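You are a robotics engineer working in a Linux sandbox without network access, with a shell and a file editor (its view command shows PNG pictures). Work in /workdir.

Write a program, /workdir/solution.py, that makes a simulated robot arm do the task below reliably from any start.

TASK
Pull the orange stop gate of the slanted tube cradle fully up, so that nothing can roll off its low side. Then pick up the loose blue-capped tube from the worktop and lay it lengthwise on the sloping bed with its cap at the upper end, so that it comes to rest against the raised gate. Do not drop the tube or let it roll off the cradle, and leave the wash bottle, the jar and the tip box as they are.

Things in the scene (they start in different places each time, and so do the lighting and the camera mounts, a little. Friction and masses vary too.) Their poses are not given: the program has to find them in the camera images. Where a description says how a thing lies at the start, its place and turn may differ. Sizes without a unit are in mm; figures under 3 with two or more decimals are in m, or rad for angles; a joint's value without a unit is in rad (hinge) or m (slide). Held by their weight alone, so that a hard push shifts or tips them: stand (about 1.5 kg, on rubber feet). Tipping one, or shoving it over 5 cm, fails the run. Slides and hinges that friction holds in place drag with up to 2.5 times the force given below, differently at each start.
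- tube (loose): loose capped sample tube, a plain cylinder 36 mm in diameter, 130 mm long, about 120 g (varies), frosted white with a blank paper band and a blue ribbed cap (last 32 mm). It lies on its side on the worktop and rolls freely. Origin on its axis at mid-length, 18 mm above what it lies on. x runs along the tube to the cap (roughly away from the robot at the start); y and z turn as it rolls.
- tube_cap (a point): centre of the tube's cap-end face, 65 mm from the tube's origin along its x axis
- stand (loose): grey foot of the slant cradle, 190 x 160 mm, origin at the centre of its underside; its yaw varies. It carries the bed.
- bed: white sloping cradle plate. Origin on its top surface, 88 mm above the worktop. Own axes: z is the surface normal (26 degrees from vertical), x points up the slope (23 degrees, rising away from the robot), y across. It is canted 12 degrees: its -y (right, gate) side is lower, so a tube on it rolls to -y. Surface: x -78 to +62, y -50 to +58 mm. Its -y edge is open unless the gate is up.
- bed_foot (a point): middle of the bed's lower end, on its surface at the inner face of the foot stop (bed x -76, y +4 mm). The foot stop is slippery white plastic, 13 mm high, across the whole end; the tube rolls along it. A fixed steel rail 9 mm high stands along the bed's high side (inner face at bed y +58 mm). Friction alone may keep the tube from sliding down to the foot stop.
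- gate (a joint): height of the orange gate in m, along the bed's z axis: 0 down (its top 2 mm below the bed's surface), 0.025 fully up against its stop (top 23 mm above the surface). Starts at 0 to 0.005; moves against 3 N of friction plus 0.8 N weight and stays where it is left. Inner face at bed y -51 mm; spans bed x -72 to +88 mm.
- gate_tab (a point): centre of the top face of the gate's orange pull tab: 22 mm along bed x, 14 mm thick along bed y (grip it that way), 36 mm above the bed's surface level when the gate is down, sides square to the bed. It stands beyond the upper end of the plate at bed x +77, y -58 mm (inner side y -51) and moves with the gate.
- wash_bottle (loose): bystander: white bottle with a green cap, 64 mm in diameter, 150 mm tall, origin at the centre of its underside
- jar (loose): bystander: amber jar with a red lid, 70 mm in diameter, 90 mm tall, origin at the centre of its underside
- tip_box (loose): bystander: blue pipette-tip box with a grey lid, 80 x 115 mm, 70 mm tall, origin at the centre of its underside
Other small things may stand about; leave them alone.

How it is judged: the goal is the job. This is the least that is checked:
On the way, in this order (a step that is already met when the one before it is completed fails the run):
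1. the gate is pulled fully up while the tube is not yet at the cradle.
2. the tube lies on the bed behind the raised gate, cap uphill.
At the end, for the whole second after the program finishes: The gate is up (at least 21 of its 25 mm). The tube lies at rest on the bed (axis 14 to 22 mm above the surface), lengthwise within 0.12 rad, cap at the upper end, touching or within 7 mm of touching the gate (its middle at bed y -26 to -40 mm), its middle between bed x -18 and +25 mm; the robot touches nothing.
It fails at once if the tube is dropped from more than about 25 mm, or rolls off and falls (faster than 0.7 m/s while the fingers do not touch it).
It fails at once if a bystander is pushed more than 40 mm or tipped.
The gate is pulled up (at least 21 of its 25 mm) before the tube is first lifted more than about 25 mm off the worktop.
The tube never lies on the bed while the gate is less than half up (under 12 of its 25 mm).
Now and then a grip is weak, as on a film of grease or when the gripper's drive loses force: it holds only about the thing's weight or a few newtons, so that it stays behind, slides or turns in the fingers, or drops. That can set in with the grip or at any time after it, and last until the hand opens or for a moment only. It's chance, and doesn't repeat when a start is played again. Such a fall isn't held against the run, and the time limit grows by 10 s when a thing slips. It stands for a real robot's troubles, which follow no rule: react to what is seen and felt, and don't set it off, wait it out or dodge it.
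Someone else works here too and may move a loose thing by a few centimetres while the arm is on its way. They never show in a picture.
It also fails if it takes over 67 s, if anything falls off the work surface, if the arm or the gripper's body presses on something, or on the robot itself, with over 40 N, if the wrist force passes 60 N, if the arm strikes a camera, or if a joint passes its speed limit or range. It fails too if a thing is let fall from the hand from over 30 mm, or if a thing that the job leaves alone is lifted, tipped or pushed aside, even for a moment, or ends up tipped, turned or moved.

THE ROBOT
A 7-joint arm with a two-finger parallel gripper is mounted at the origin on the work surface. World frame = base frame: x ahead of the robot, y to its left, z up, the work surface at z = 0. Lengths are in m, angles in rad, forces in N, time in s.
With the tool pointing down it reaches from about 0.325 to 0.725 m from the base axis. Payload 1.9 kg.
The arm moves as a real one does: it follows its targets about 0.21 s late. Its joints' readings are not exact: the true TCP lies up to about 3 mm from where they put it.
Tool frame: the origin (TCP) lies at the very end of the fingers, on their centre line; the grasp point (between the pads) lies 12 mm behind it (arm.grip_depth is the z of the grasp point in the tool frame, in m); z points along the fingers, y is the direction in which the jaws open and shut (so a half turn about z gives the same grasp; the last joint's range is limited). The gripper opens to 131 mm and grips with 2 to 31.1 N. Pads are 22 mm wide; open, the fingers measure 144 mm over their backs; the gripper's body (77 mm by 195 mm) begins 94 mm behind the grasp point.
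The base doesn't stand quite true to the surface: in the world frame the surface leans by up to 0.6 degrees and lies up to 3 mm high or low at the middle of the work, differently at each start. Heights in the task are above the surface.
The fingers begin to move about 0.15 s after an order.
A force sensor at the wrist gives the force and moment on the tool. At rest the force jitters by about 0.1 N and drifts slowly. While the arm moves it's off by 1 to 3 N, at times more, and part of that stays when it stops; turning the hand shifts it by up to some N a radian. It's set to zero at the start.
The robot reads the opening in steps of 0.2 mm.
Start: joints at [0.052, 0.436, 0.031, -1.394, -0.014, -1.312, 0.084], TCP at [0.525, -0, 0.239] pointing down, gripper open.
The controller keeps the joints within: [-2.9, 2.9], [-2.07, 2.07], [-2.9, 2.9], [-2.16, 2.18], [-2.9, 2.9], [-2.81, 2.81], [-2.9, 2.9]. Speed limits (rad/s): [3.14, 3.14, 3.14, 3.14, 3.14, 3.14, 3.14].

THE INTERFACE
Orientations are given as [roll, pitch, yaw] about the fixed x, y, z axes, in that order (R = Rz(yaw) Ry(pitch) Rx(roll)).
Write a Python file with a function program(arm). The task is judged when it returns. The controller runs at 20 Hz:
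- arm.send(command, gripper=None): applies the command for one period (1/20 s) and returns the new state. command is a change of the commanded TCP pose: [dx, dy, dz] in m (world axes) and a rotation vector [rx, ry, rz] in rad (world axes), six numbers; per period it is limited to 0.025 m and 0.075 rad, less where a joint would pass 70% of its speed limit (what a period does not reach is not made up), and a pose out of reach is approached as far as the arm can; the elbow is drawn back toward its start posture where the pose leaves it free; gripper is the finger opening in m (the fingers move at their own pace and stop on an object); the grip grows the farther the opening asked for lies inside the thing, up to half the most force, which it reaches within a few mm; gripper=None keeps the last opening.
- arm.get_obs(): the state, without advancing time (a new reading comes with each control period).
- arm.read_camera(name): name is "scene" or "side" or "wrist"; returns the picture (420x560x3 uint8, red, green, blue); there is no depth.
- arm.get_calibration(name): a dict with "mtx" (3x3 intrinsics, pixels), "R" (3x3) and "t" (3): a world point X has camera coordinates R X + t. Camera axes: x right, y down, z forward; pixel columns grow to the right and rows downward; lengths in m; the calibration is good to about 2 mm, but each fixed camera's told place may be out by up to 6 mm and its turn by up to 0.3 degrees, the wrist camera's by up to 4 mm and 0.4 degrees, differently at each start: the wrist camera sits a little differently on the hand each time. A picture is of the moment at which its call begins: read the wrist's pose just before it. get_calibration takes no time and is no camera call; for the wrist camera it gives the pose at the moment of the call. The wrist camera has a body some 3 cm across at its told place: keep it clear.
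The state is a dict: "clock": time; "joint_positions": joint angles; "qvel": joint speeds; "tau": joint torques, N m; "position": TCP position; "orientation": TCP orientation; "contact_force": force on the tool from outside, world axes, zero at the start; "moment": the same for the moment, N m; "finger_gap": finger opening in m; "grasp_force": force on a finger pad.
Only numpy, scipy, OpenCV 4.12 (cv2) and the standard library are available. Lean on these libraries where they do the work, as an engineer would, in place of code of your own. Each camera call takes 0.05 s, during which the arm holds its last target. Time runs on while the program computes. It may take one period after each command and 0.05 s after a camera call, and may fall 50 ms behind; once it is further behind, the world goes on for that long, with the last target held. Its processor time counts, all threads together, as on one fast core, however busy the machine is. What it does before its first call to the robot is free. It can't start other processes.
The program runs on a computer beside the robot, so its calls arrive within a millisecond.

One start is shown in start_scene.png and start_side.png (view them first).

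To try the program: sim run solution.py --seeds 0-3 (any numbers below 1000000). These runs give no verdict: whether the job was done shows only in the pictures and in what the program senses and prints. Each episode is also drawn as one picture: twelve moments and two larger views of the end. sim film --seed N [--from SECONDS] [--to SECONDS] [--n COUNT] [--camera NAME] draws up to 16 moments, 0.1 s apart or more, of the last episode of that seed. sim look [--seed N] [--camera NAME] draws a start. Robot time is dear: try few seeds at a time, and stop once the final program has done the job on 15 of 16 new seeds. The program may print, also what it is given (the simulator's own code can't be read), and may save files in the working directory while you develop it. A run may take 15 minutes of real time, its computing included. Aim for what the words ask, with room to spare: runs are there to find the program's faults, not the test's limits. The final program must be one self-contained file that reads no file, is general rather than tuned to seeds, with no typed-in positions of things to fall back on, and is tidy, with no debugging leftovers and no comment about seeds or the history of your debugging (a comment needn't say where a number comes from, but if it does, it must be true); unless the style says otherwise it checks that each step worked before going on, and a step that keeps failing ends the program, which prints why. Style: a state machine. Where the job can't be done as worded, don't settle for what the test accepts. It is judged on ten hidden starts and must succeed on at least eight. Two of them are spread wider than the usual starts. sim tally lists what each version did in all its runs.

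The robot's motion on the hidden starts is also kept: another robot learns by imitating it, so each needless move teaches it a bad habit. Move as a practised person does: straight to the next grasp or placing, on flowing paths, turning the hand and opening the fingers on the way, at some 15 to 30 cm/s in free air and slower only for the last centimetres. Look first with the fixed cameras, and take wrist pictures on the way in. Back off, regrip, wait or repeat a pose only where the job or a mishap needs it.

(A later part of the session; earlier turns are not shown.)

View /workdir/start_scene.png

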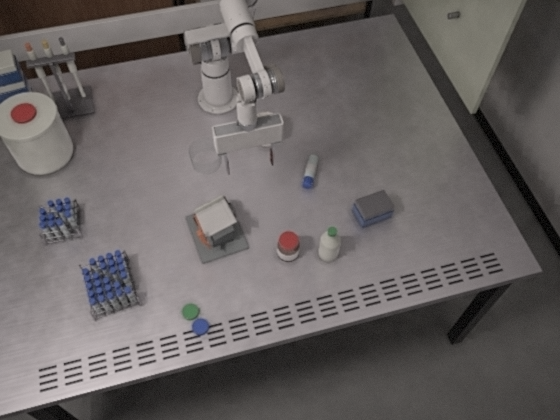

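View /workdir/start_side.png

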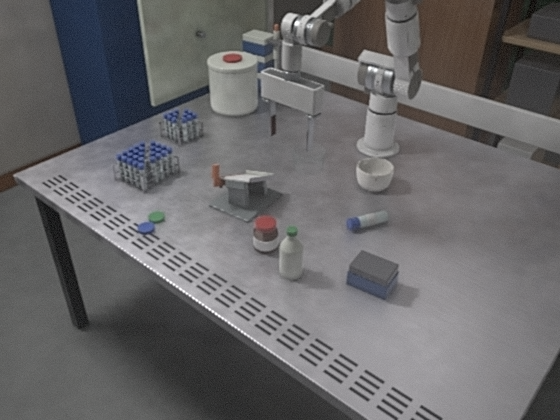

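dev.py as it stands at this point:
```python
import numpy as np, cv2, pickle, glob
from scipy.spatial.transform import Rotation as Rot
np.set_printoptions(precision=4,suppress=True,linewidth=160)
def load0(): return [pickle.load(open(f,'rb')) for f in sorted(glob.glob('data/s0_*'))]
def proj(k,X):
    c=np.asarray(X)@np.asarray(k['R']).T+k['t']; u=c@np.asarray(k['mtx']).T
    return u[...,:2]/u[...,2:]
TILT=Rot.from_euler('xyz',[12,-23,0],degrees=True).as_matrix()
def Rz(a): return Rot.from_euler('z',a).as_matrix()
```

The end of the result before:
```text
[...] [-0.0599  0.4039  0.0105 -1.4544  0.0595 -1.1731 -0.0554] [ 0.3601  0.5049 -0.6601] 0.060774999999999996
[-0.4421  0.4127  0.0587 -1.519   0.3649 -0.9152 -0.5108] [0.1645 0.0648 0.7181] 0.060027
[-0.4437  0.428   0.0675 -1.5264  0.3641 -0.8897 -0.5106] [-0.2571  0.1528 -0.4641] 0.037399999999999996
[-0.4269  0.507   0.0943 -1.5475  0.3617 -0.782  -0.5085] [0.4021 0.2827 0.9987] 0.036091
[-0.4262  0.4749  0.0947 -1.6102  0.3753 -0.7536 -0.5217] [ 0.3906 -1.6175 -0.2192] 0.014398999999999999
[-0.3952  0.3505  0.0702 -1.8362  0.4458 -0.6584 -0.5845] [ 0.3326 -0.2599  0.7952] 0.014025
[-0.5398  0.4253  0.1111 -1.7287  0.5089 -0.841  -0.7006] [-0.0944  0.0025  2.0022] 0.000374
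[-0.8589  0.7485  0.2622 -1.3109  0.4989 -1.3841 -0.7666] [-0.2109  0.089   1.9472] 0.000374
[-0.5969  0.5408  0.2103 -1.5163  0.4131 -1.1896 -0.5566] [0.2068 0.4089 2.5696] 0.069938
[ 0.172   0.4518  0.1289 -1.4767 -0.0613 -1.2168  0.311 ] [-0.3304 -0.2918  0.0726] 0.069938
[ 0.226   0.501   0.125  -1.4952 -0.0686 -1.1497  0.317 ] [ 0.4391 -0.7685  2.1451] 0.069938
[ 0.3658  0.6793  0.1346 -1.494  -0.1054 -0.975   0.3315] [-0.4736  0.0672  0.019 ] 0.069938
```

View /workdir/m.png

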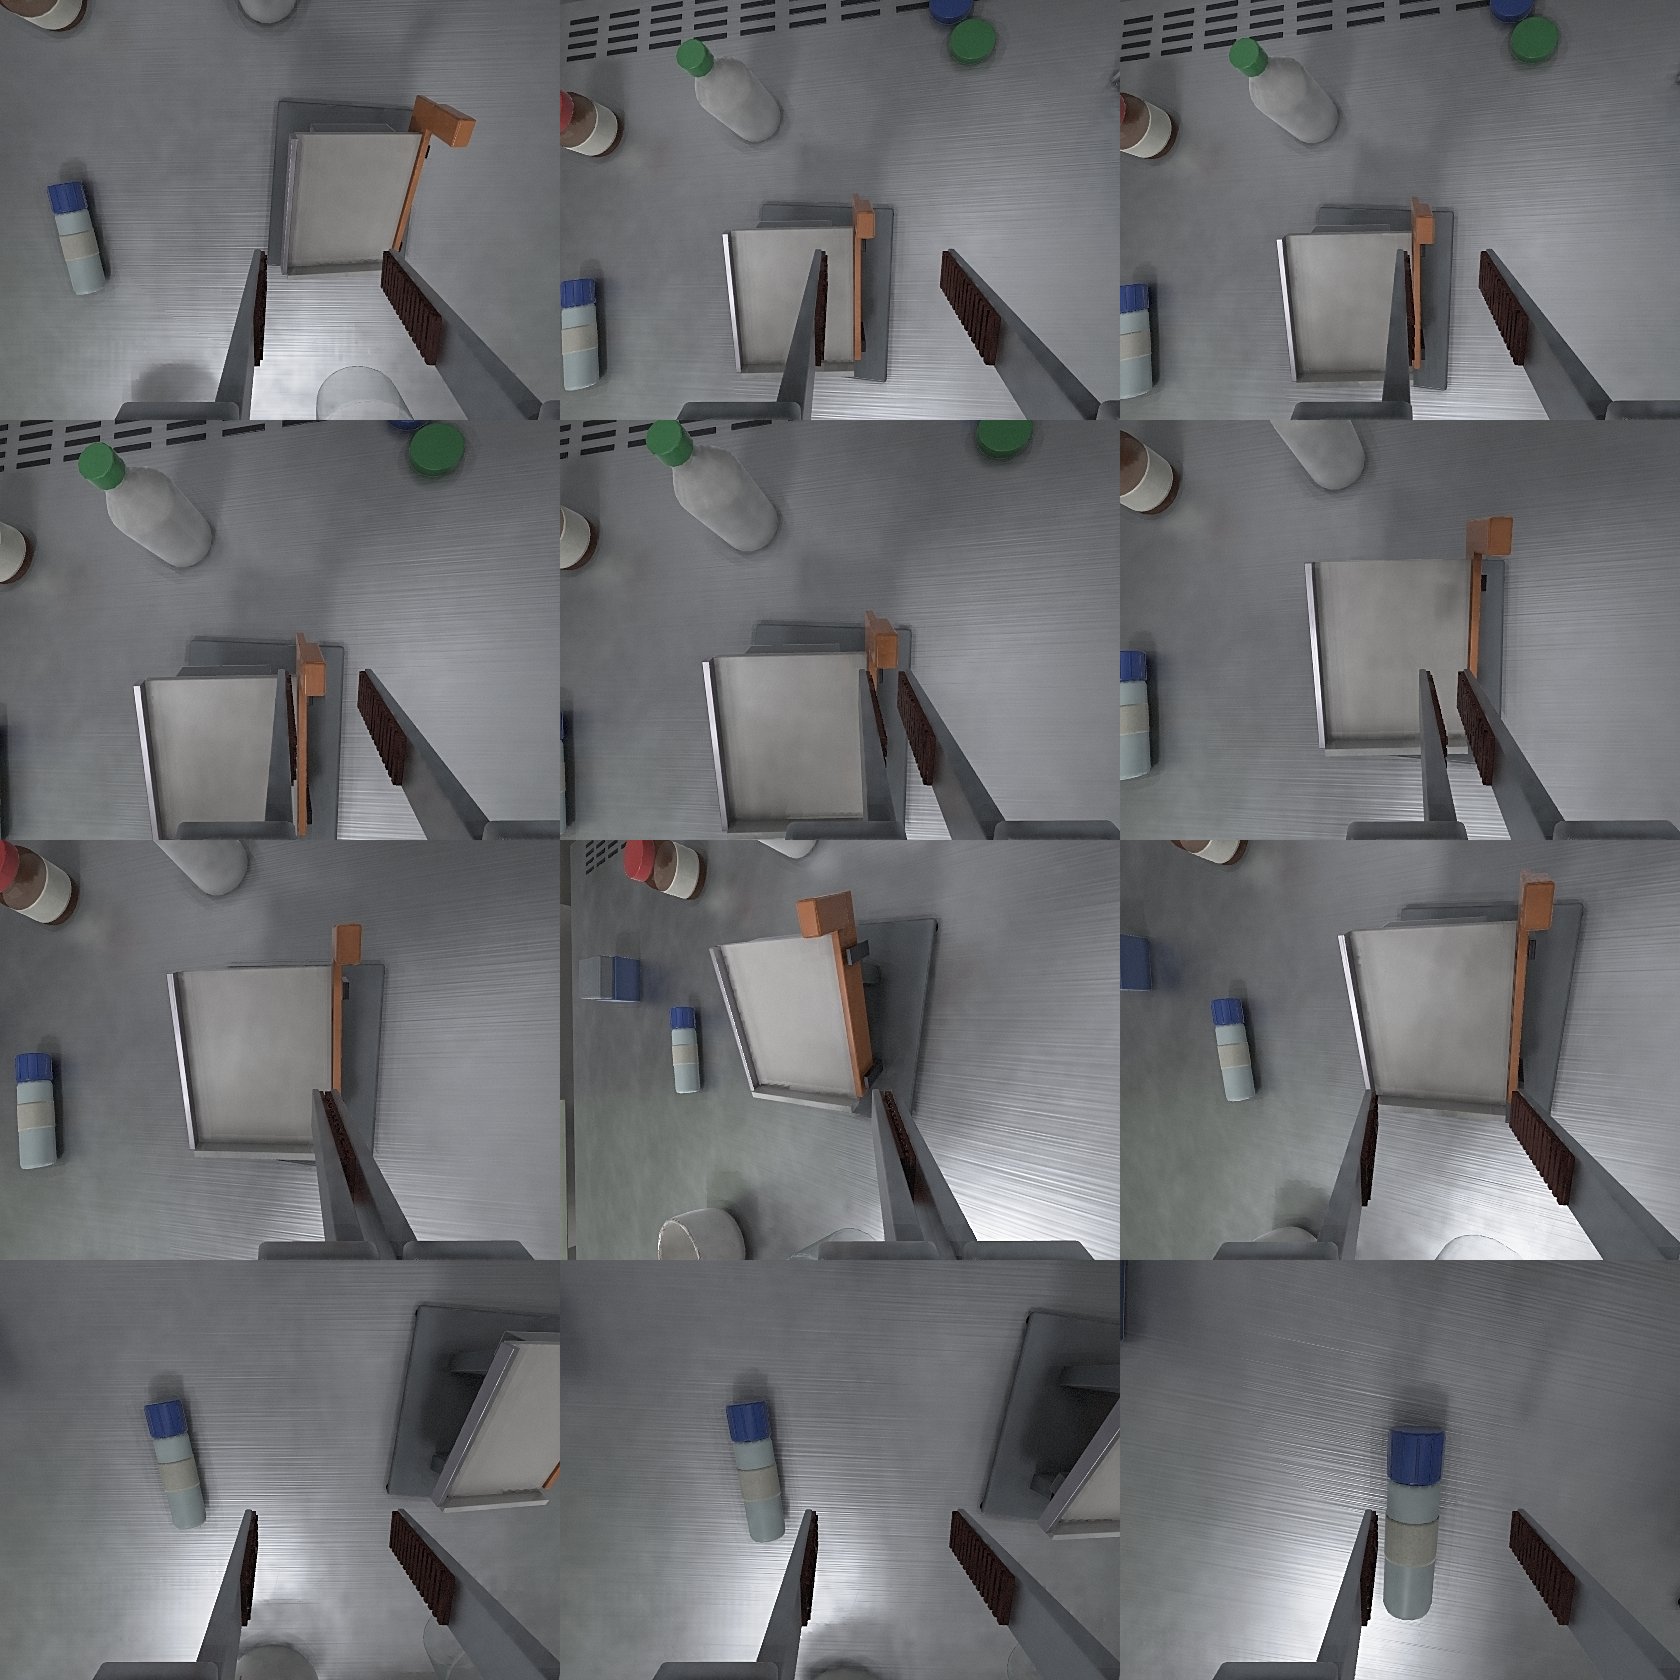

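```bash
cd /workdir; python3 -c "
from dev import *
S,L=pickle.load(open('data/p1.pk','rb'))
def z(i,x,y,w,h,f): return cv2.resize(S[i][2][y:y+h,x:x+w,::-1],None,fx=f,fy=f,interpolation=cv2.INTER_CUBIC)
cv2.imwrite('m.png',cv2.convertScaleAbs(np.vstack([np.hstack([z(7,150,70,250,270,3),z(8,135,35,250,270,3)]),np.hstack([z(4,120,150,250,270,3),z(12,200,150,250,270,3)])]),alpha=1.4))
"
```

View /workdir/m.png

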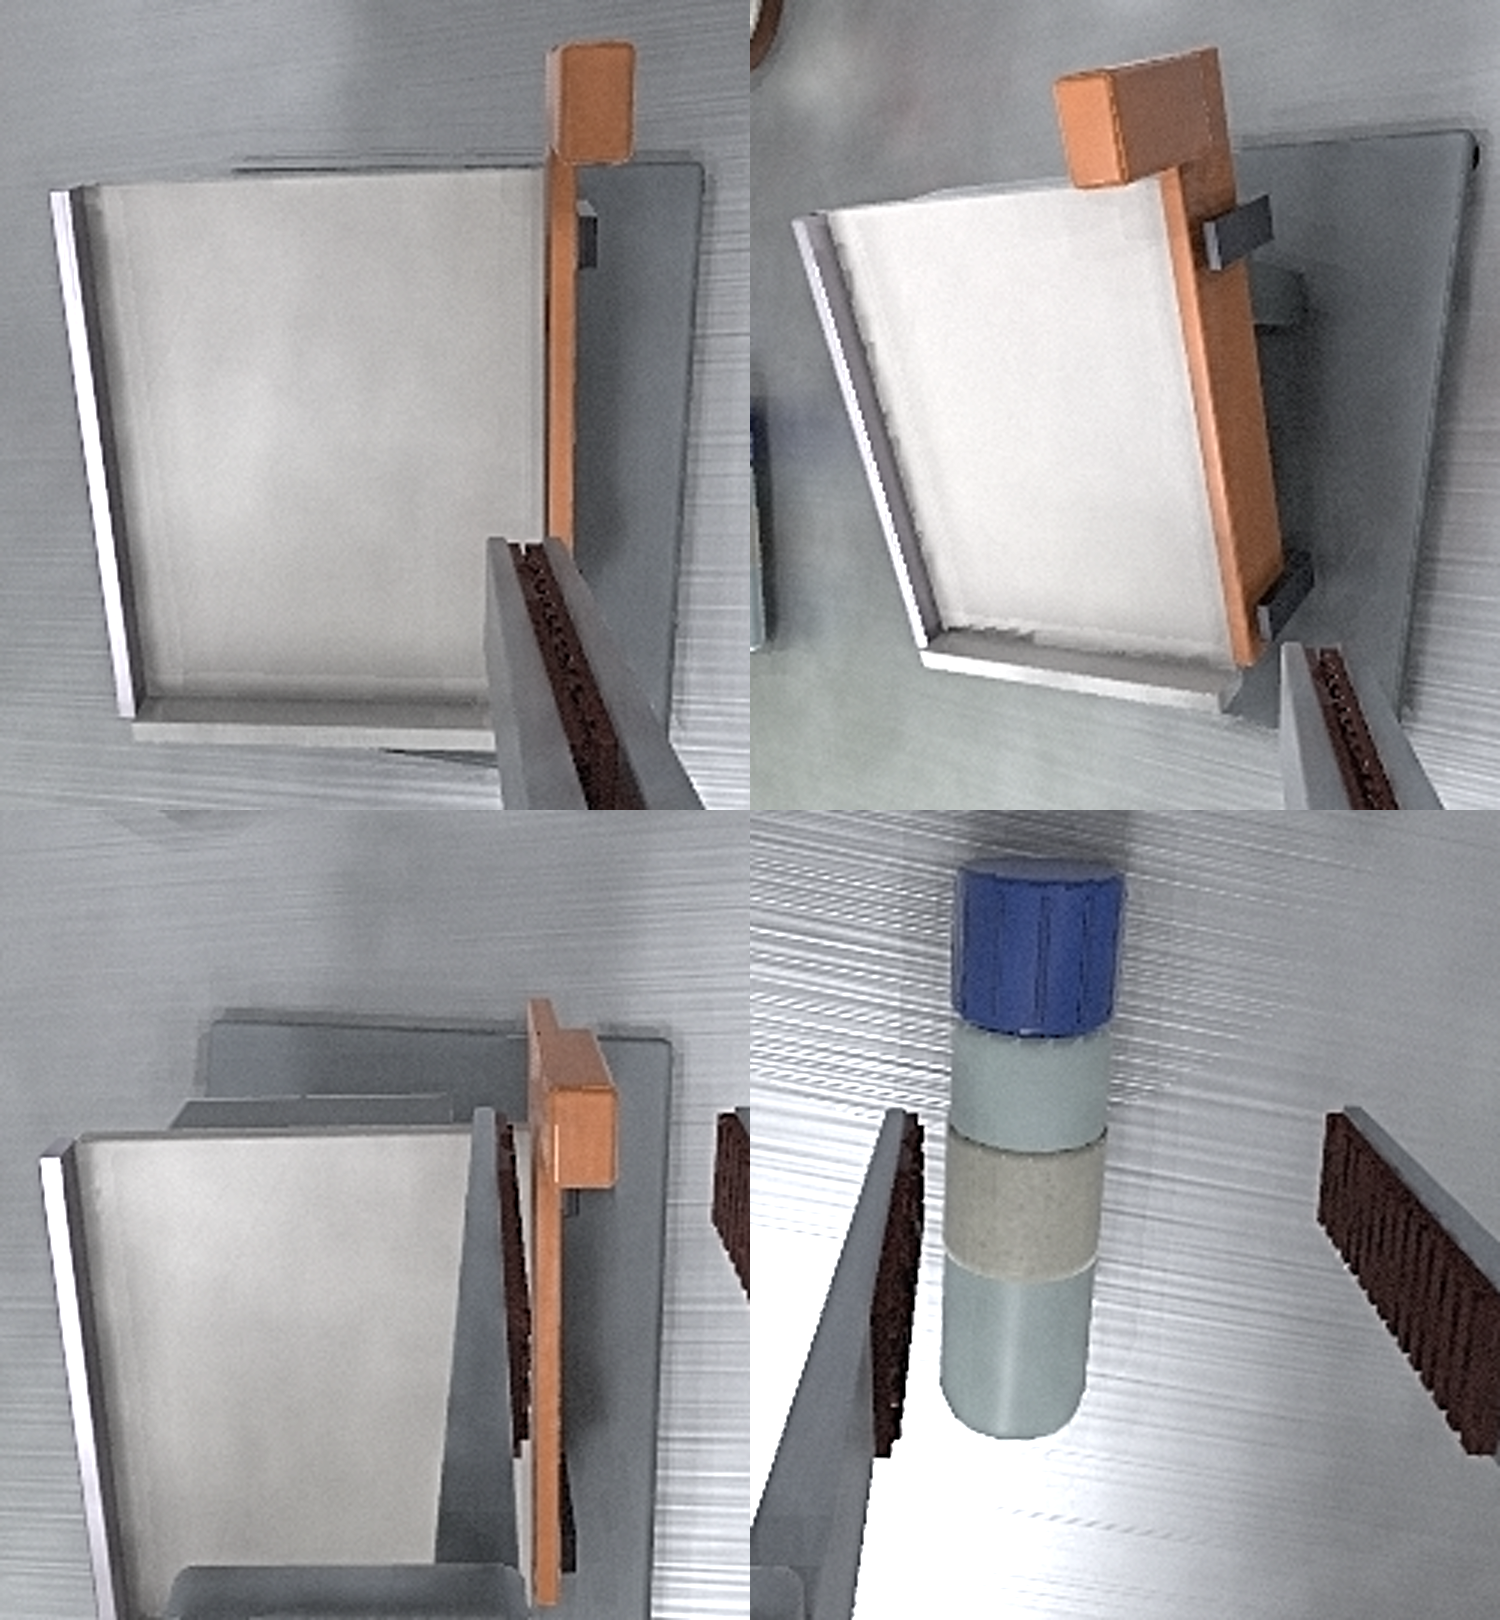

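```bash
cd /workdir; cat > vis.py <<'E'
import cv2
import numpy as np
from scipy.spatial.transform import Rotation as Rot

cv2.setNumThreads(1)
MM = 1e-3
EX, EY, EZ = np.eye(3)
BED_TILT = Rot.from_euler("xyz", [12, -23, 0], degrees=True).as_matrix()

def unit(v):
    return v / (np.linalg.norm(v, axis=-1, keepdims=True) + 1e-12)

def rpy(angles):
    return Rot.from_euler("xyz", angles).as_matrix()

def box(x, y, z):
    return np.sort(np.array([x, y, z], float), axis=1).T * MM

def sample_lines(lines, spacing):
    points, tangents = [], []
    for a, b in np.array(lines, float):
        n = max(2, int(np.linalg.norm(b - a) / spacing))
        points.append(np.linspace(a, b, 2 * n + 1)[1::2] * MM)
        tangents.append(np.tile(unit(b - a), (n, 1)))
    return np.concatenate(points), np.concatenate(tangents)

def hidden(points, eye, origin, axes, boxes):
    """Which points are hidden from the eye by boxes given in the frame (origin, axes)."""
    start = (eye - origin) @ axes
    ray = (points - eye) @ axes + 1e-9
    hits = (np.array(boxes)[:, :, None] - start) / ray
    enter = hits.min(1).max(-1)
    leave = hits.max(1).min(-1)
    return ((enter < leave - 0.002) & (enter < 0.995) & (leave > 0)).any(0)

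def sample(image, pixels):
    return cv2.remap(image, pixels.astype(np.float32), None, cv2.INTER_LINEAR, borderMode=cv2.BORDER_REPLICATE)

class View:
    def __init__(self, image, calibration, hand=None, shift=np.zeros(3)):
        self.image = image
        self.hand = hand
        R, K = np.array(calibration["R"]), np.array(calibration["mtx"])
        self.eye = -R.T @ calibration["t"] + (hand[1] @ shift if hand else 0)
        self.KR = K @ R
    def project(self, points):
        h = (points - self.eye) @ self.KR.T
        return h[..., :2] / np.maximum(h[..., 2:], 1e-3)

class Cradle:
    FIXED = [((62,-50,0),(62,58,0)), ((-76,-50,0),(-76,58,0)),
      ((-76,58,9),(62,58,9)), ((-76,63,9),(62,63,9)),
      ((-76,-50,13),(-76,58,13)), ((-82,-50,13),(-82,58,13))]
    FOOT=[((95,80,-80),(95,-80,-80)),((95,-80,-80),(-95,-80,-80)),((-95,-80,-80),(-95,80,-80)),((-95,80,-80),(95,80,-80))]
    GATE=[((-72,-51,-2),(66,-51,-2)),((-72,-57,-2),(66,-57,-2)),
      ((66,-51,36),(88,-51,36)),((66,-65,36),(88,-65,36)),((66,-51,36),(66,-65,36)),((88,-51,36),(88,-65,36)),
      ((88,-51,-30),(88,-51,36)),((88,-65,0),(88,-65,36)),((66,-65,0),(66,-65,36)),((66,-51,0),(66,-51,36))]
E
cat > t3.py <<'E'
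from dev import *
from vis import *
from scipy.optimize import least_squares
S,L=pickle.load(open('data/p1.pk','rb'))
D=load0()
# hand-picked corner bundle: (view, crop origin, offset in montage, pixel)
def px(v,X,Y):
    x,y,ox,oy={7:(150,70,0,0),8:(135,35,750,0),4:(120,150,0,810)}[v]
    return np.array([x+(X-ox+.5)/3-.5,y+(Y-oy+.5)/3-.5])
pts={'rail_out_top':[(7,50,191),(8,793,222),(4,41,1158)],'rail_in_top':[(7,69,190),(8,806,219),(4,61,1157)],
'rail_out_low':[(7,118,716),(8,916,646)],'foot_hi_out':[(7,133,740),(8,921,668)],'foot_hi_in':[(7,132,722),(8,921,651)],
'tab_66_out':[(7,633,162),(8,1116,183),(4,615,1188)],'tab_88_out':[(7,636,41),(8,1106,68),(4,616,1088)],'tab_66_in':[(7,561,163),(8,1075,190),(4,555,1188)],'tab_88_in':[(7,560,44),(8,1054,78),(4,553,1089)],
'gate_end_out':[(8,1253,664),(4,556,1605)],'gate_end_in':[(8,1237,665),(4,536,1605)],'gate_bot':[(8,1215,47),(4,549,998)],'stand':[(7,703,165),(8,1474,129),(4,671,1040)],'plate':[(7,84,187),(8,828,213),(4,77,1143)]}
o=np.array([0.5594,-0.0893,0.0887]);Rb=Rz(-.0717)@TILT
for n,ob in pts.items():
    r=least_squares(lambda X:np.concatenate([proj(S[v][1],X)-px(v,a,b) for v,a,b in ob]),o)
    print(n,(r.x-o)@(Rb if n!='stand' else Rz(-.0717))*1000,r.fun.round(1))
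E
python3 t3.py
```

```text
rail_out_top [62.1194 65.01   10.282 ] [ 0.1  0.2 -0.4  0.7  0.2 -0.7]
rail_in_top [62.1551 60.5903  9.772 ] [ 0.2  0.1 -0.6  1.1  0.2 -1. ]
rail_out_low [-76.7891  67.7888  10.6545] [-0.1 -0.5  0.   0.7]
foot_hi_out [-80.4962  62.1284  16.5489] [-0.  -0.2  0.   0.3]
foot_hi_in [-76.2461  62.7141  14.0178] [-0.1 -0.7  0.   0.9]
tab_66_out [ 66.4331 -62.1672  46.2151] [-0.4 -1.5  0.3  1.5  0.2  0. ]
tab_88_out [ 87.1024 -62.7941  43.6802] [-0.2 -0.7 -0.2  1.6  0.5 -1. ]
tab_66_in [ 65.8815 -49.9893  42.9584] [ 1.  -0.3 -0.3  1.1 -0.8 -0.8]
tab_88_in [ 87.0783 -49.9395  42.5116] [ 1.1 -0.2 -0.5  1.3 -0.6 -1.2]
gate_end_out [-71.7566 -53.0058   6.9149] [-0.9  1.7  0.5 -1.5]
gate_end_in [-72.9972 -47.6103   5.8507] [-0.6  1.2  0.4 -1.1]
gate_bot [ 86.9826 -55.1434 -22.9893] [-0.2  0.4  0.2 -0.5]
stand [ 91.3756 -78.7571 -81.3278] [ 0.1 -1.   0.   1.2 -0.  -0.4]
plate [62.0584 59.8678  1.6732] [ 0.4 -0.1 -0.4  1.  -0.1 -0.8]
```

```bash
cd /workdir; cat > vis.py <<'E'
"""Raise the stop gate of the slant cradle, then lay the capped tube on its bed.

The cradle and the tube are found by fitting their outlines to the pictures: roughly
in the fixed cameras, then closely in wrist pictures taken while the arm moves.
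A pose is the vector [x, y, z, roll, pitch, yaw, gate height] in m and rad.
"""
from functools import cached_property
from itertools import product

import cv2
import numpy as np
from scipy.interpolate import BSpline
from scipy.spatial.transform import Rotation as Rot

cv2.setNumThreads(1)

MM = 1e-3
DEG = np.pi / 180
EX, EY, EZ = np.eye(3)
PITCH, YAW, GATE = 4, 5, 6

BED_TILT = Rot.from_euler("xyz", [12 * DEG, -23 * DEG, 0]).as_matrix()
BED_HEIGHT = 88 * MM
GATE_TRAVEL = 25 * MM
TAB_TOP = np.array([77, -58, 36]) * MM
TAB_THICKNESS = 14 * MM
TUBE_RADIUS = 18 * MM
CAP_CENTRE = 49 * MM


# ---------------------------------------------------------------- geometry

def norm(v):
    return float(np.linalg.norm(v))


def unit(v):
    return v / (np.linalg.norm(v, axis=-1, keepdims=True) + 1e-12)


def rpy(angles):
    return Rot.from_euler("xyz", angles).as_matrix()


def turn(rotvec):
    return Rot.from_rotvec(rotvec).as_matrix()


def turn_between(start, end):
    return Rot.from_matrix(end @ start.T).as_rotvec()


def box(x, y, z):
    """Lowest and highest corner, in m, of a box whose ranges are given in mm."""
    return np.sort(np.array([x, y, z], float), axis=1).T * MM


def corners(bounds):
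    return np.array(list(product(*bounds.T)))


def along_lines(lines, spacing):
    """Points (m) and tangents spread along line segments given in mm."""
    points, tangents = [], []
    for a, b in np.array(lines, float):
        count = max(2, int(norm(b - a) / spacing))
        points.append(np.linspace(a, b, 2 * count + 1)[1::2] * MM)
        tangents.append(np.tile(unit(b - a), (count, 1)))
    return np.concatenate(points), np.concatenate(tangents)


def behind_boxes(points, eye, boxes):
    """Which points the boxes hide from the eye (all in the same frame)."""
    hits = (np.array(boxes)[:, :, None] - eye) / (points - eye + 1e-9)
    enter, leave = hits.min(1).max(-1), hits.max(1).min(-1)
    return ((enter < leave - 0.002) & (enter < 0.995)).any(0)


# ---------------------------------------------------------------- pictures

def lookup(image, pixels):
    """Image values at an array of pixels; zero outside the image."""
    pixels = pixels.astype(np.float32)
    return cv2.remap(image, pixels, None, cv2.INTER_LINEAR)


class View:
    """One picture with its camera, and the maps that are read from it."""

    def __init__(self, image, calibration, shift=0.0, blur=1.0):
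        R = np.array(calibration["R"])
        self.image = image
        self.eye = shift - R.T @ calibration["t"]
        self.matrix = np.array(calibration["mtx"]) @ R
        self.blur = blur
        self.clear = np.zeros(image.shape[:2], np.uint8)
        self.clear[4:-4, 4:-4] = 1

    def project(self, points):
        h = (points - self.eye) @ self.matrix.T
        return h[..., :2] / np.maximum(h[..., 2:], MM)

    def on_plane(self, pixel, point, normal):
        ray = np.linalg.solve(self.matrix, [*pixel, 1])
        return self.eye + ray * ((point - self.eye) @ normal) / (ray @ normal)

    def ignore(self, points):
        """Leave out the part of the picture that a convex body with these corners covers."""
        hull = cv2.convexHull(self.project(points).round().astype(np.int32))
        cv2.fillConvexPoly(self.clear, hull, 0)

    def sees(self, pixels):
        return lookup(self.clear, pixels[None])[0] > 0

    @cached_property
    def balanced(self):
        """Colour planes, scaled so that the worktop is grey."""
        grey = np.median(self.image[::12, ::12].reshape(-1, 3), axis=0) + 1
        planes = cv2.split(cv2.GaussianBlur(self.image, (3, 3), 0.8))
        return [p * np.float32(grey.mean() / g) for p, g in zip(planes, grey)]

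    @cached_property
    def orange(self):
        r, g, b = self.balanced
        hue = (g - b) / np.maximum(r - b, 1)
        chroma = np.clip((r - b) / (r + g + b + 30) / 0.15, 0, 1)
        return chroma * np.clip(1.3 - 4.5 * np.abs(hue - 0.35), 0, 1) * self.clear

    @cached_property
    def blue(self):
        r, g, b = self.balanced
        return np.clip((b - np.maximum(r, g)) / (r + g + b + 30) / 0.08 - 0.3, 0, 1) * self.clear

    @cached_property
    def green(self):
        r, g, b = self.balanced
        return np.clip((g - np.maximum(r, b)) / (r + g + b + 30) / 0.06 - 0.3, 0, 1)

    @cached_property
    def edge_field(self):
        """Edge direction as (cos, sin) of the doubled gradient angle, fading with the contrast."""
        grey = cv2.GaussianBlur(cv2.log(sum(self.balanced) + 30), (0, 0), self.blur)
        gx, gy = cv2.Sobel(grey, -1, 1, 0), cv2.Sobel(grey, -1, 0, 1)
        gain = self.clear / (gx * gx + gy * gy + np.float32(0.2 / self.blur) ** 2)
        field = cv2.merge([(gx * gx - gy * gy) * gain, 2 * gx * gy * gain])
        return cv2.GaussianBlur(field, (0, 0), 0.7 * self.blur)

    def edge_profiles(self, pixels, normals, offsets):
        """Squared colour contrast at the offsets along each normal."""
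        steps = np.append(offsets - 0.5, offsets[-1] + 0.5)
        across = pixels[:, None] + steps[:, None] * normals[:, None]
        along = normals[:, None, ::-1] * [1, -1]
        colour = sum(lookup(self.image, across + k * along).astype(np.float32) for k in range(-2, 3)) / 5
        change = np.diff(colour, axis=1) / (colour.mean((1, 2), keepdims=True) + 20)
        light = change.mean(2, keepdims=True)
        return (light[..., 0] ** 2 + 3 * ((change - light) ** 2).sum(2)) * lookup(self.clear, across[:, 1:])


# ---------------------------------------------------------------- shapes

class Shape:
    """Local points have a fourth column, which is 1 for those that move with the gate."""

    tilt = np.eye(3)

    def axes(self, pose):
        return rpy(pose[3:6]) @ self.tilt

    def place(self, pose, local):
        return pose[:3] + (local[:, :3] + local[:, 3:] * pose[GATE] * EZ) @ self.axes(pose).T

    def local(self, pose, point):
        return (point - pose[:3]) @ self.axes(pose)

    def edges_in(self, view, pose):
        """Local edge points that face the camera, their pixels and their image normals."""
        points, tangents = self.edges(self.local(pose, view.eye), pose)
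        world = self.place(pose, points)
        pixels = view.project(world)
        heading = unit(view.project(world + MM * tangents @ self.axes(pose).T) - pixels)
        return points, pixels, heading[:, ::-1] * [1, -1]

    def colour_match(self, view, pose):
        """How well the coloured part is where the pose puts it, from 0 to 1."""
        points, weights = self.marks(self.local(pose, view.eye), pose)
        pixels = view.project(self.place(pose, points))
        values = lookup(getattr(view, self.colour), pixels[None])[0]
        return values @ weights / max(weights[(weights > 0) & view.sees(pixels)].sum(), 0.3)


def flagged(points, moves=0):
    return np.column_stack([points, np.full(len(points), moves)])


class Cradle(Shape):
    """The cradle in the bed's frame."""

    colour = "orange"
    tilt = BED_TILT
    BED_LINES = [((62, -50, 0), (62, 58, 0)), ((-76, -50, 0), (-76, 58, 0)),
                 ((-76, 58, 9), (62, 58, 9)), ((-76, 63, 9), (62, 63, 9)),
                 ((-76, -50, 13), (-76, 58, 13)), ((-81, -50, 13), (-81, 58, 13))]
    STAND_CORNERS = [(95, 80, -81), (95, -80, -81), (-95, -80, -81), (-95, 80, -81)]
    GATE_LINES = [((-72, -51, -2), (66, -51, -2)), ((-72, -56, -2), (66, -56, -2))]
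    TAB_LINES = [((66, -51, 36), (88, -51, 36)), ((66, -65, 36), (88, -65, 36)),
                 ((66, -51, 36), (66, -65, 36)), ((88, -51, 36), (88, -65, 36)),
                 ((88, -51, -30), (88, -51, 36)), ((88, -65, 0), (88, -65, 36)),
                 ((66, -65, 0), (66, -65, 36)), ((66, -51, 0), (66, -51, 36))]
    BED_BOXES = [box((-80, 62), (-50, 62), (-8, 0)), box((-76, 62), (58, 63), (0, 9)),
                 box((-81, -76), (-50, 62), (0, 13))]
    GATE_BOXES = [box((-72, 88), (-56, -51), (-34, -2)), box((66, 88), (-65, -51), (-2, 36))]

    def __init__(self):
        stand = np.array(self.STAND_CORNERS) @ BED_TILT
        parts = [(self.BED_LINES, 9, 0), (list(zip(stand, np.roll(stand, 1, 0))), 14, 0),
                 (self.GATE_LINES, 8, 1), (self.TAB_LINES, 5, 1)]
        samples = [(*along_lines(lines, spacing), moves) for lines, spacing, moves in parts]
        self.points = np.concatenate([flagged(p, moves) for p, _, moves in samples])
        self.tangents = np.concatenate([t for _, t, _ in samples])
        painted = [((-70, -53.5, -2), (60, -53.5, -2)), ((72, -58, -2), (72, -58, 36)),
                   ((82, -58, -2), (82, -58, 36))]
        self.painted = flagged(along_lines(painted, 8)[0], 1)

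    def edges(self, eye, pose):
        lift = pose[GATE] * EZ
        boxes = self.BED_BOXES + [b + lift for b in self.GATE_BOXES]
        shown = ~behind_boxes(self.points[:, :3] + self.points[:, 3:] * lift, eye, boxes)
        return self.points[shown], self.tangents[shown]

    def marks(self, eye, pose):
        return self.painted, np.full(len(self.painted), 1 / len(self.painted))


class Tube(Shape):
    colour = "blue"
    RIMS = np.array([65, 33, -65]) * MM
    STATIONS = np.array([*range(-60, 30, 6), *range(36, 64, 4)]) * MM

    def edges(self, eye, pose):
        """Both flanks as seen from the eye, and the near arcs of the ends and of the cap's rim."""
        facing = np.arctan2(eye[2], eye[1])
        half = np.arccos(TUBE_RADIUS / max(norm(eye[1:]), 2 * TUBE_RADIUS))
        flank_x, flank_angle = np.meshgrid(self.STATIONS, [facing - half, facing + half])
        rim_x, rim_angle = np.meshgrid(self.RIMS, facing + np.linspace(-1.1, 1.1, 9))
        x, angle = np.append(flank_x, rim_x), np.append(flank_angle, rim_angle)
        points = np.column_stack([x, TUBE_RADIUS * np.cos(angle), TUBE_RADIUS * np.sin(angle)])
        tangents = np.cross(EX, points / TUBE_RADIUS)
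        tangents[:flank_x.size] = EX
        return flagged(points), tangents

    def marks(self, eye, pose):
        """The cap is blue; the body and the ground round the cap are not."""
        toward = unit(eye * [0, 1, 1])
        frame = np.array([EX, np.cross(EX, toward), toward]) * MM
        cap = list(product((39, 49, 59), (-11, 0, 11), (12,)))
        plain = list(product((-20, 10, 22), (-8, 8), (14,))) + list(product((39, 59), (-30, 30), (0,)))
        plain += [(92, -8, 0), (92, 8, 0)]
        weights = [1 / len(cap)] * len(cap) + [-2 / len(plain)] * len(plain)
        return flagged(np.array(cap + plain) @ frame), np.array(weights)


class Pads(Shape):
    """Outline of the open finger pads in the tool frame, as the wrist camera sees them."""

    def __init__(self, gap):
        lines = []
        for side in (-1, 1):
            face, back = side * gap / 2 / MM, side * (gap / 2 / MM + 2.5)
            lines += [((10.5, back, -2), (10.5, back, -42)), ((-10.5, face, -2), (-10.5, face, -42)),
                      ((-9, face, 0), (9, face, 0)), ((-9, back, -44), (9, back, -44))]
        points, self.tangents = along_lines(lines, 2)
        self.points = flagged(points)

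    def edges(self, eye, pose):
        return self.points, self.tangents


CRADLE, TUBE = Cradle(), Tube()


# ---------------------------------------------------------------- fitting

def grid(reach, step):
    """Level offsets within a circle."""
    ticks = np.arange(-round(reach / step), round(reach / step) + 1) * step
    offsets = np.array(list(product(ticks, ticks, [0])))
    return offsets[np.linalg.norm(offsets, axis=1) <= reach + step / 2]


def search(shape, views, poses, offsets):
    """The best of the poses, each tried at all the offsets, and its score."""
    best_score, best = -np.inf, None
    for pose in poses:
        scores = np.zeros(len(offsets))
        for view in views:
            moves = (offsets @ view.matrix.T).astype(np.float32)[:, None]

            def read(image, local):
                h = ((shape.place(pose, local) - view.eye) @ view.matrix.T).astype(np.float32)
                depth = np.maximum(h[:, 2] + moves[..., 2], MM)
                return cv2.remap(image, (h[:, 0] + moves[..., 0]) / depth,
                                 (h[:, 1] + moves[..., 1]) / depth, cv2.INTER_LINEAR)

            points, _, normals = shape.edges_in(view, pose)
            nx, ny = normals[::2].T
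            field = read(view.edge_field, points[::2])
            scores += (field[..., 0] * (nx * nx - ny * ny) + field[..., 1] * 2 * nx * ny).mean(1)
            marks, weights = shape.marks(shape.local(pose, view.eye), pose)
            scores += 0.5 * read(getattr(view, shape.colour), marks) @ weights
        if scores.max() > best_score:
            best_score, best = scores.max(), pose + np.pad(offsets[scores.argmax()], (0, 4))
    return best, best_score


def refine(shape, view, pose, expected, spread, windows=((4, 3, 2), (1.5, 1, 1))):
    """Pull the outline onto the nearest edges, in ever narrower windows (pixels).

    The pose is held to the expected one by the spreads. Returns the pose and the
    share of the outline in sight that lies on an edge.
    """
    for widths in windows:
        points, pixels, normals = shape.edges_in(view, pose)
        seen = view.sees(pixels)
        if seen.sum() < 0.3 * len(seen):
            return pose, 0.0
        points, pixels, normals = points[seen], pixels[seen], normals[seen]
        moved = [view.project(shape.place(pose + 1e-5 * d, points)) for d in np.eye(len(pose))]
        jacobian = ((np.array(moved) - pixels) * normals).sum(2).T / 1e-5
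        offsets = np.arange(-int(3 * widths[0]), int(3 * widths[0]) + 1.0)
        contrast = view.edge_profiles(pixels, normals, offsets)
        step = np.zeros(len(pose))
        for width in np.repeat(widths, 3):
            pull = contrast * np.exp(-0.5 * ((offsets - (jacobian @ step)[:, None]) / width) ** 2)
            total = pull.sum(1) + 1e-9
            support = total / (total + 0.004)
            weighted = jacobian.T * support / width ** 2
            step = np.linalg.solve(weighted @ jacobian + np.diag(spread ** -2),
                                   weighted @ (pull @ offsets / total) + (expected - pose) * spread ** -2)
        pose = pose + step
    return pose, float(support.mean())
E
cat > t4.py <<'E'
from dev import *
from vis import *
import time
D=load0()
def draw(im,shape,v,pose,col=(0,255,0),f=1,o=(0,0)):
    _,px,_=shape.edges_in(v,pose)
    for u in px[v.sees(px)]: cv2.circle(im,tuple((((u-o+.5)*f-.5)*16).round().astype(int)),int(16*1.2),col,-1,cv2.LINE_AA,4)
if __name__=='__main__':
  out=[];PS=[]
  for i,d in enumerate(D):
    k,im=d['wrist'];o=d['obs'];v=View(im,k)
    R=rpy(o['orientation']);p=o['position']
    kk={'mtx':k['mtx'],'R':k['R']@R,'t':k['R']@p+k['t']};v=View(im,kk)
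    pads=Pads(o['finger_gap']);z=np.zeros(7)
    pose,q=refine(pads,v,z,z,np.array([.004]*3+[1e-5]*4),((8,6,4),(3,2),(1.5,1)))
    PS.append(pose[:3]*1e3);print(i,pose[:3]*1e3,q)
    if i in(0,3,7,8):
      r=[]
      for a in (110,410):
        c=cv2.convertScaleAbs(cv2.resize(im[240:380,a:a+140],None,fx=3,fy=3,interpolation=cv2.INTER_CUBIC),alpha=1.8);draw(c,pads,v,pose,f=3,o=(a,240));r.append(c)
      out.append(np.vstack(r))
  print(np.mean(PS,0),np.std(PS,0))
  cv2.imwrite('m.png',np.hstack(out)[...,::-1])
E
python3 t4.py
```

View /workdir/m.png

```text
0 [-1.2508  2.6491 -1.7424] 0.9583810157540197
1 [-0.1712 -1.6533 -2.0217] 0.8845804990946294
2 [ 1.12    1.5511 -2.3793] 0.9553885046921143
3 [-2.149   2.0297 -2.7129] 0.9628410796143356
4 [ 3.4769  2.3182 -1.4134] 0.9734048637062341
5 [1.7593 1.7014 0.6449] 0.9579510298661587
6 [ 0.7571  2.6885 -3.7077] 0.9694347390940031
7 [ 0.8301  0.5443 -1.9478] 0.9434876688916034
8 [ 1.1543  0.5195 -3.2848] 0.9588045075575347
9 [ 0.9852  3.1927 -4.2203] 0.9241381827650623
10 [-1.3248 -1.1451  0.8502] 0.9542652001503875
11 [-2.2594  2.7517 -1.6734] 0.9695368129489556
[ 0.244   1.429  -1.9674] [1.6422 1.4975 1.4656]
```

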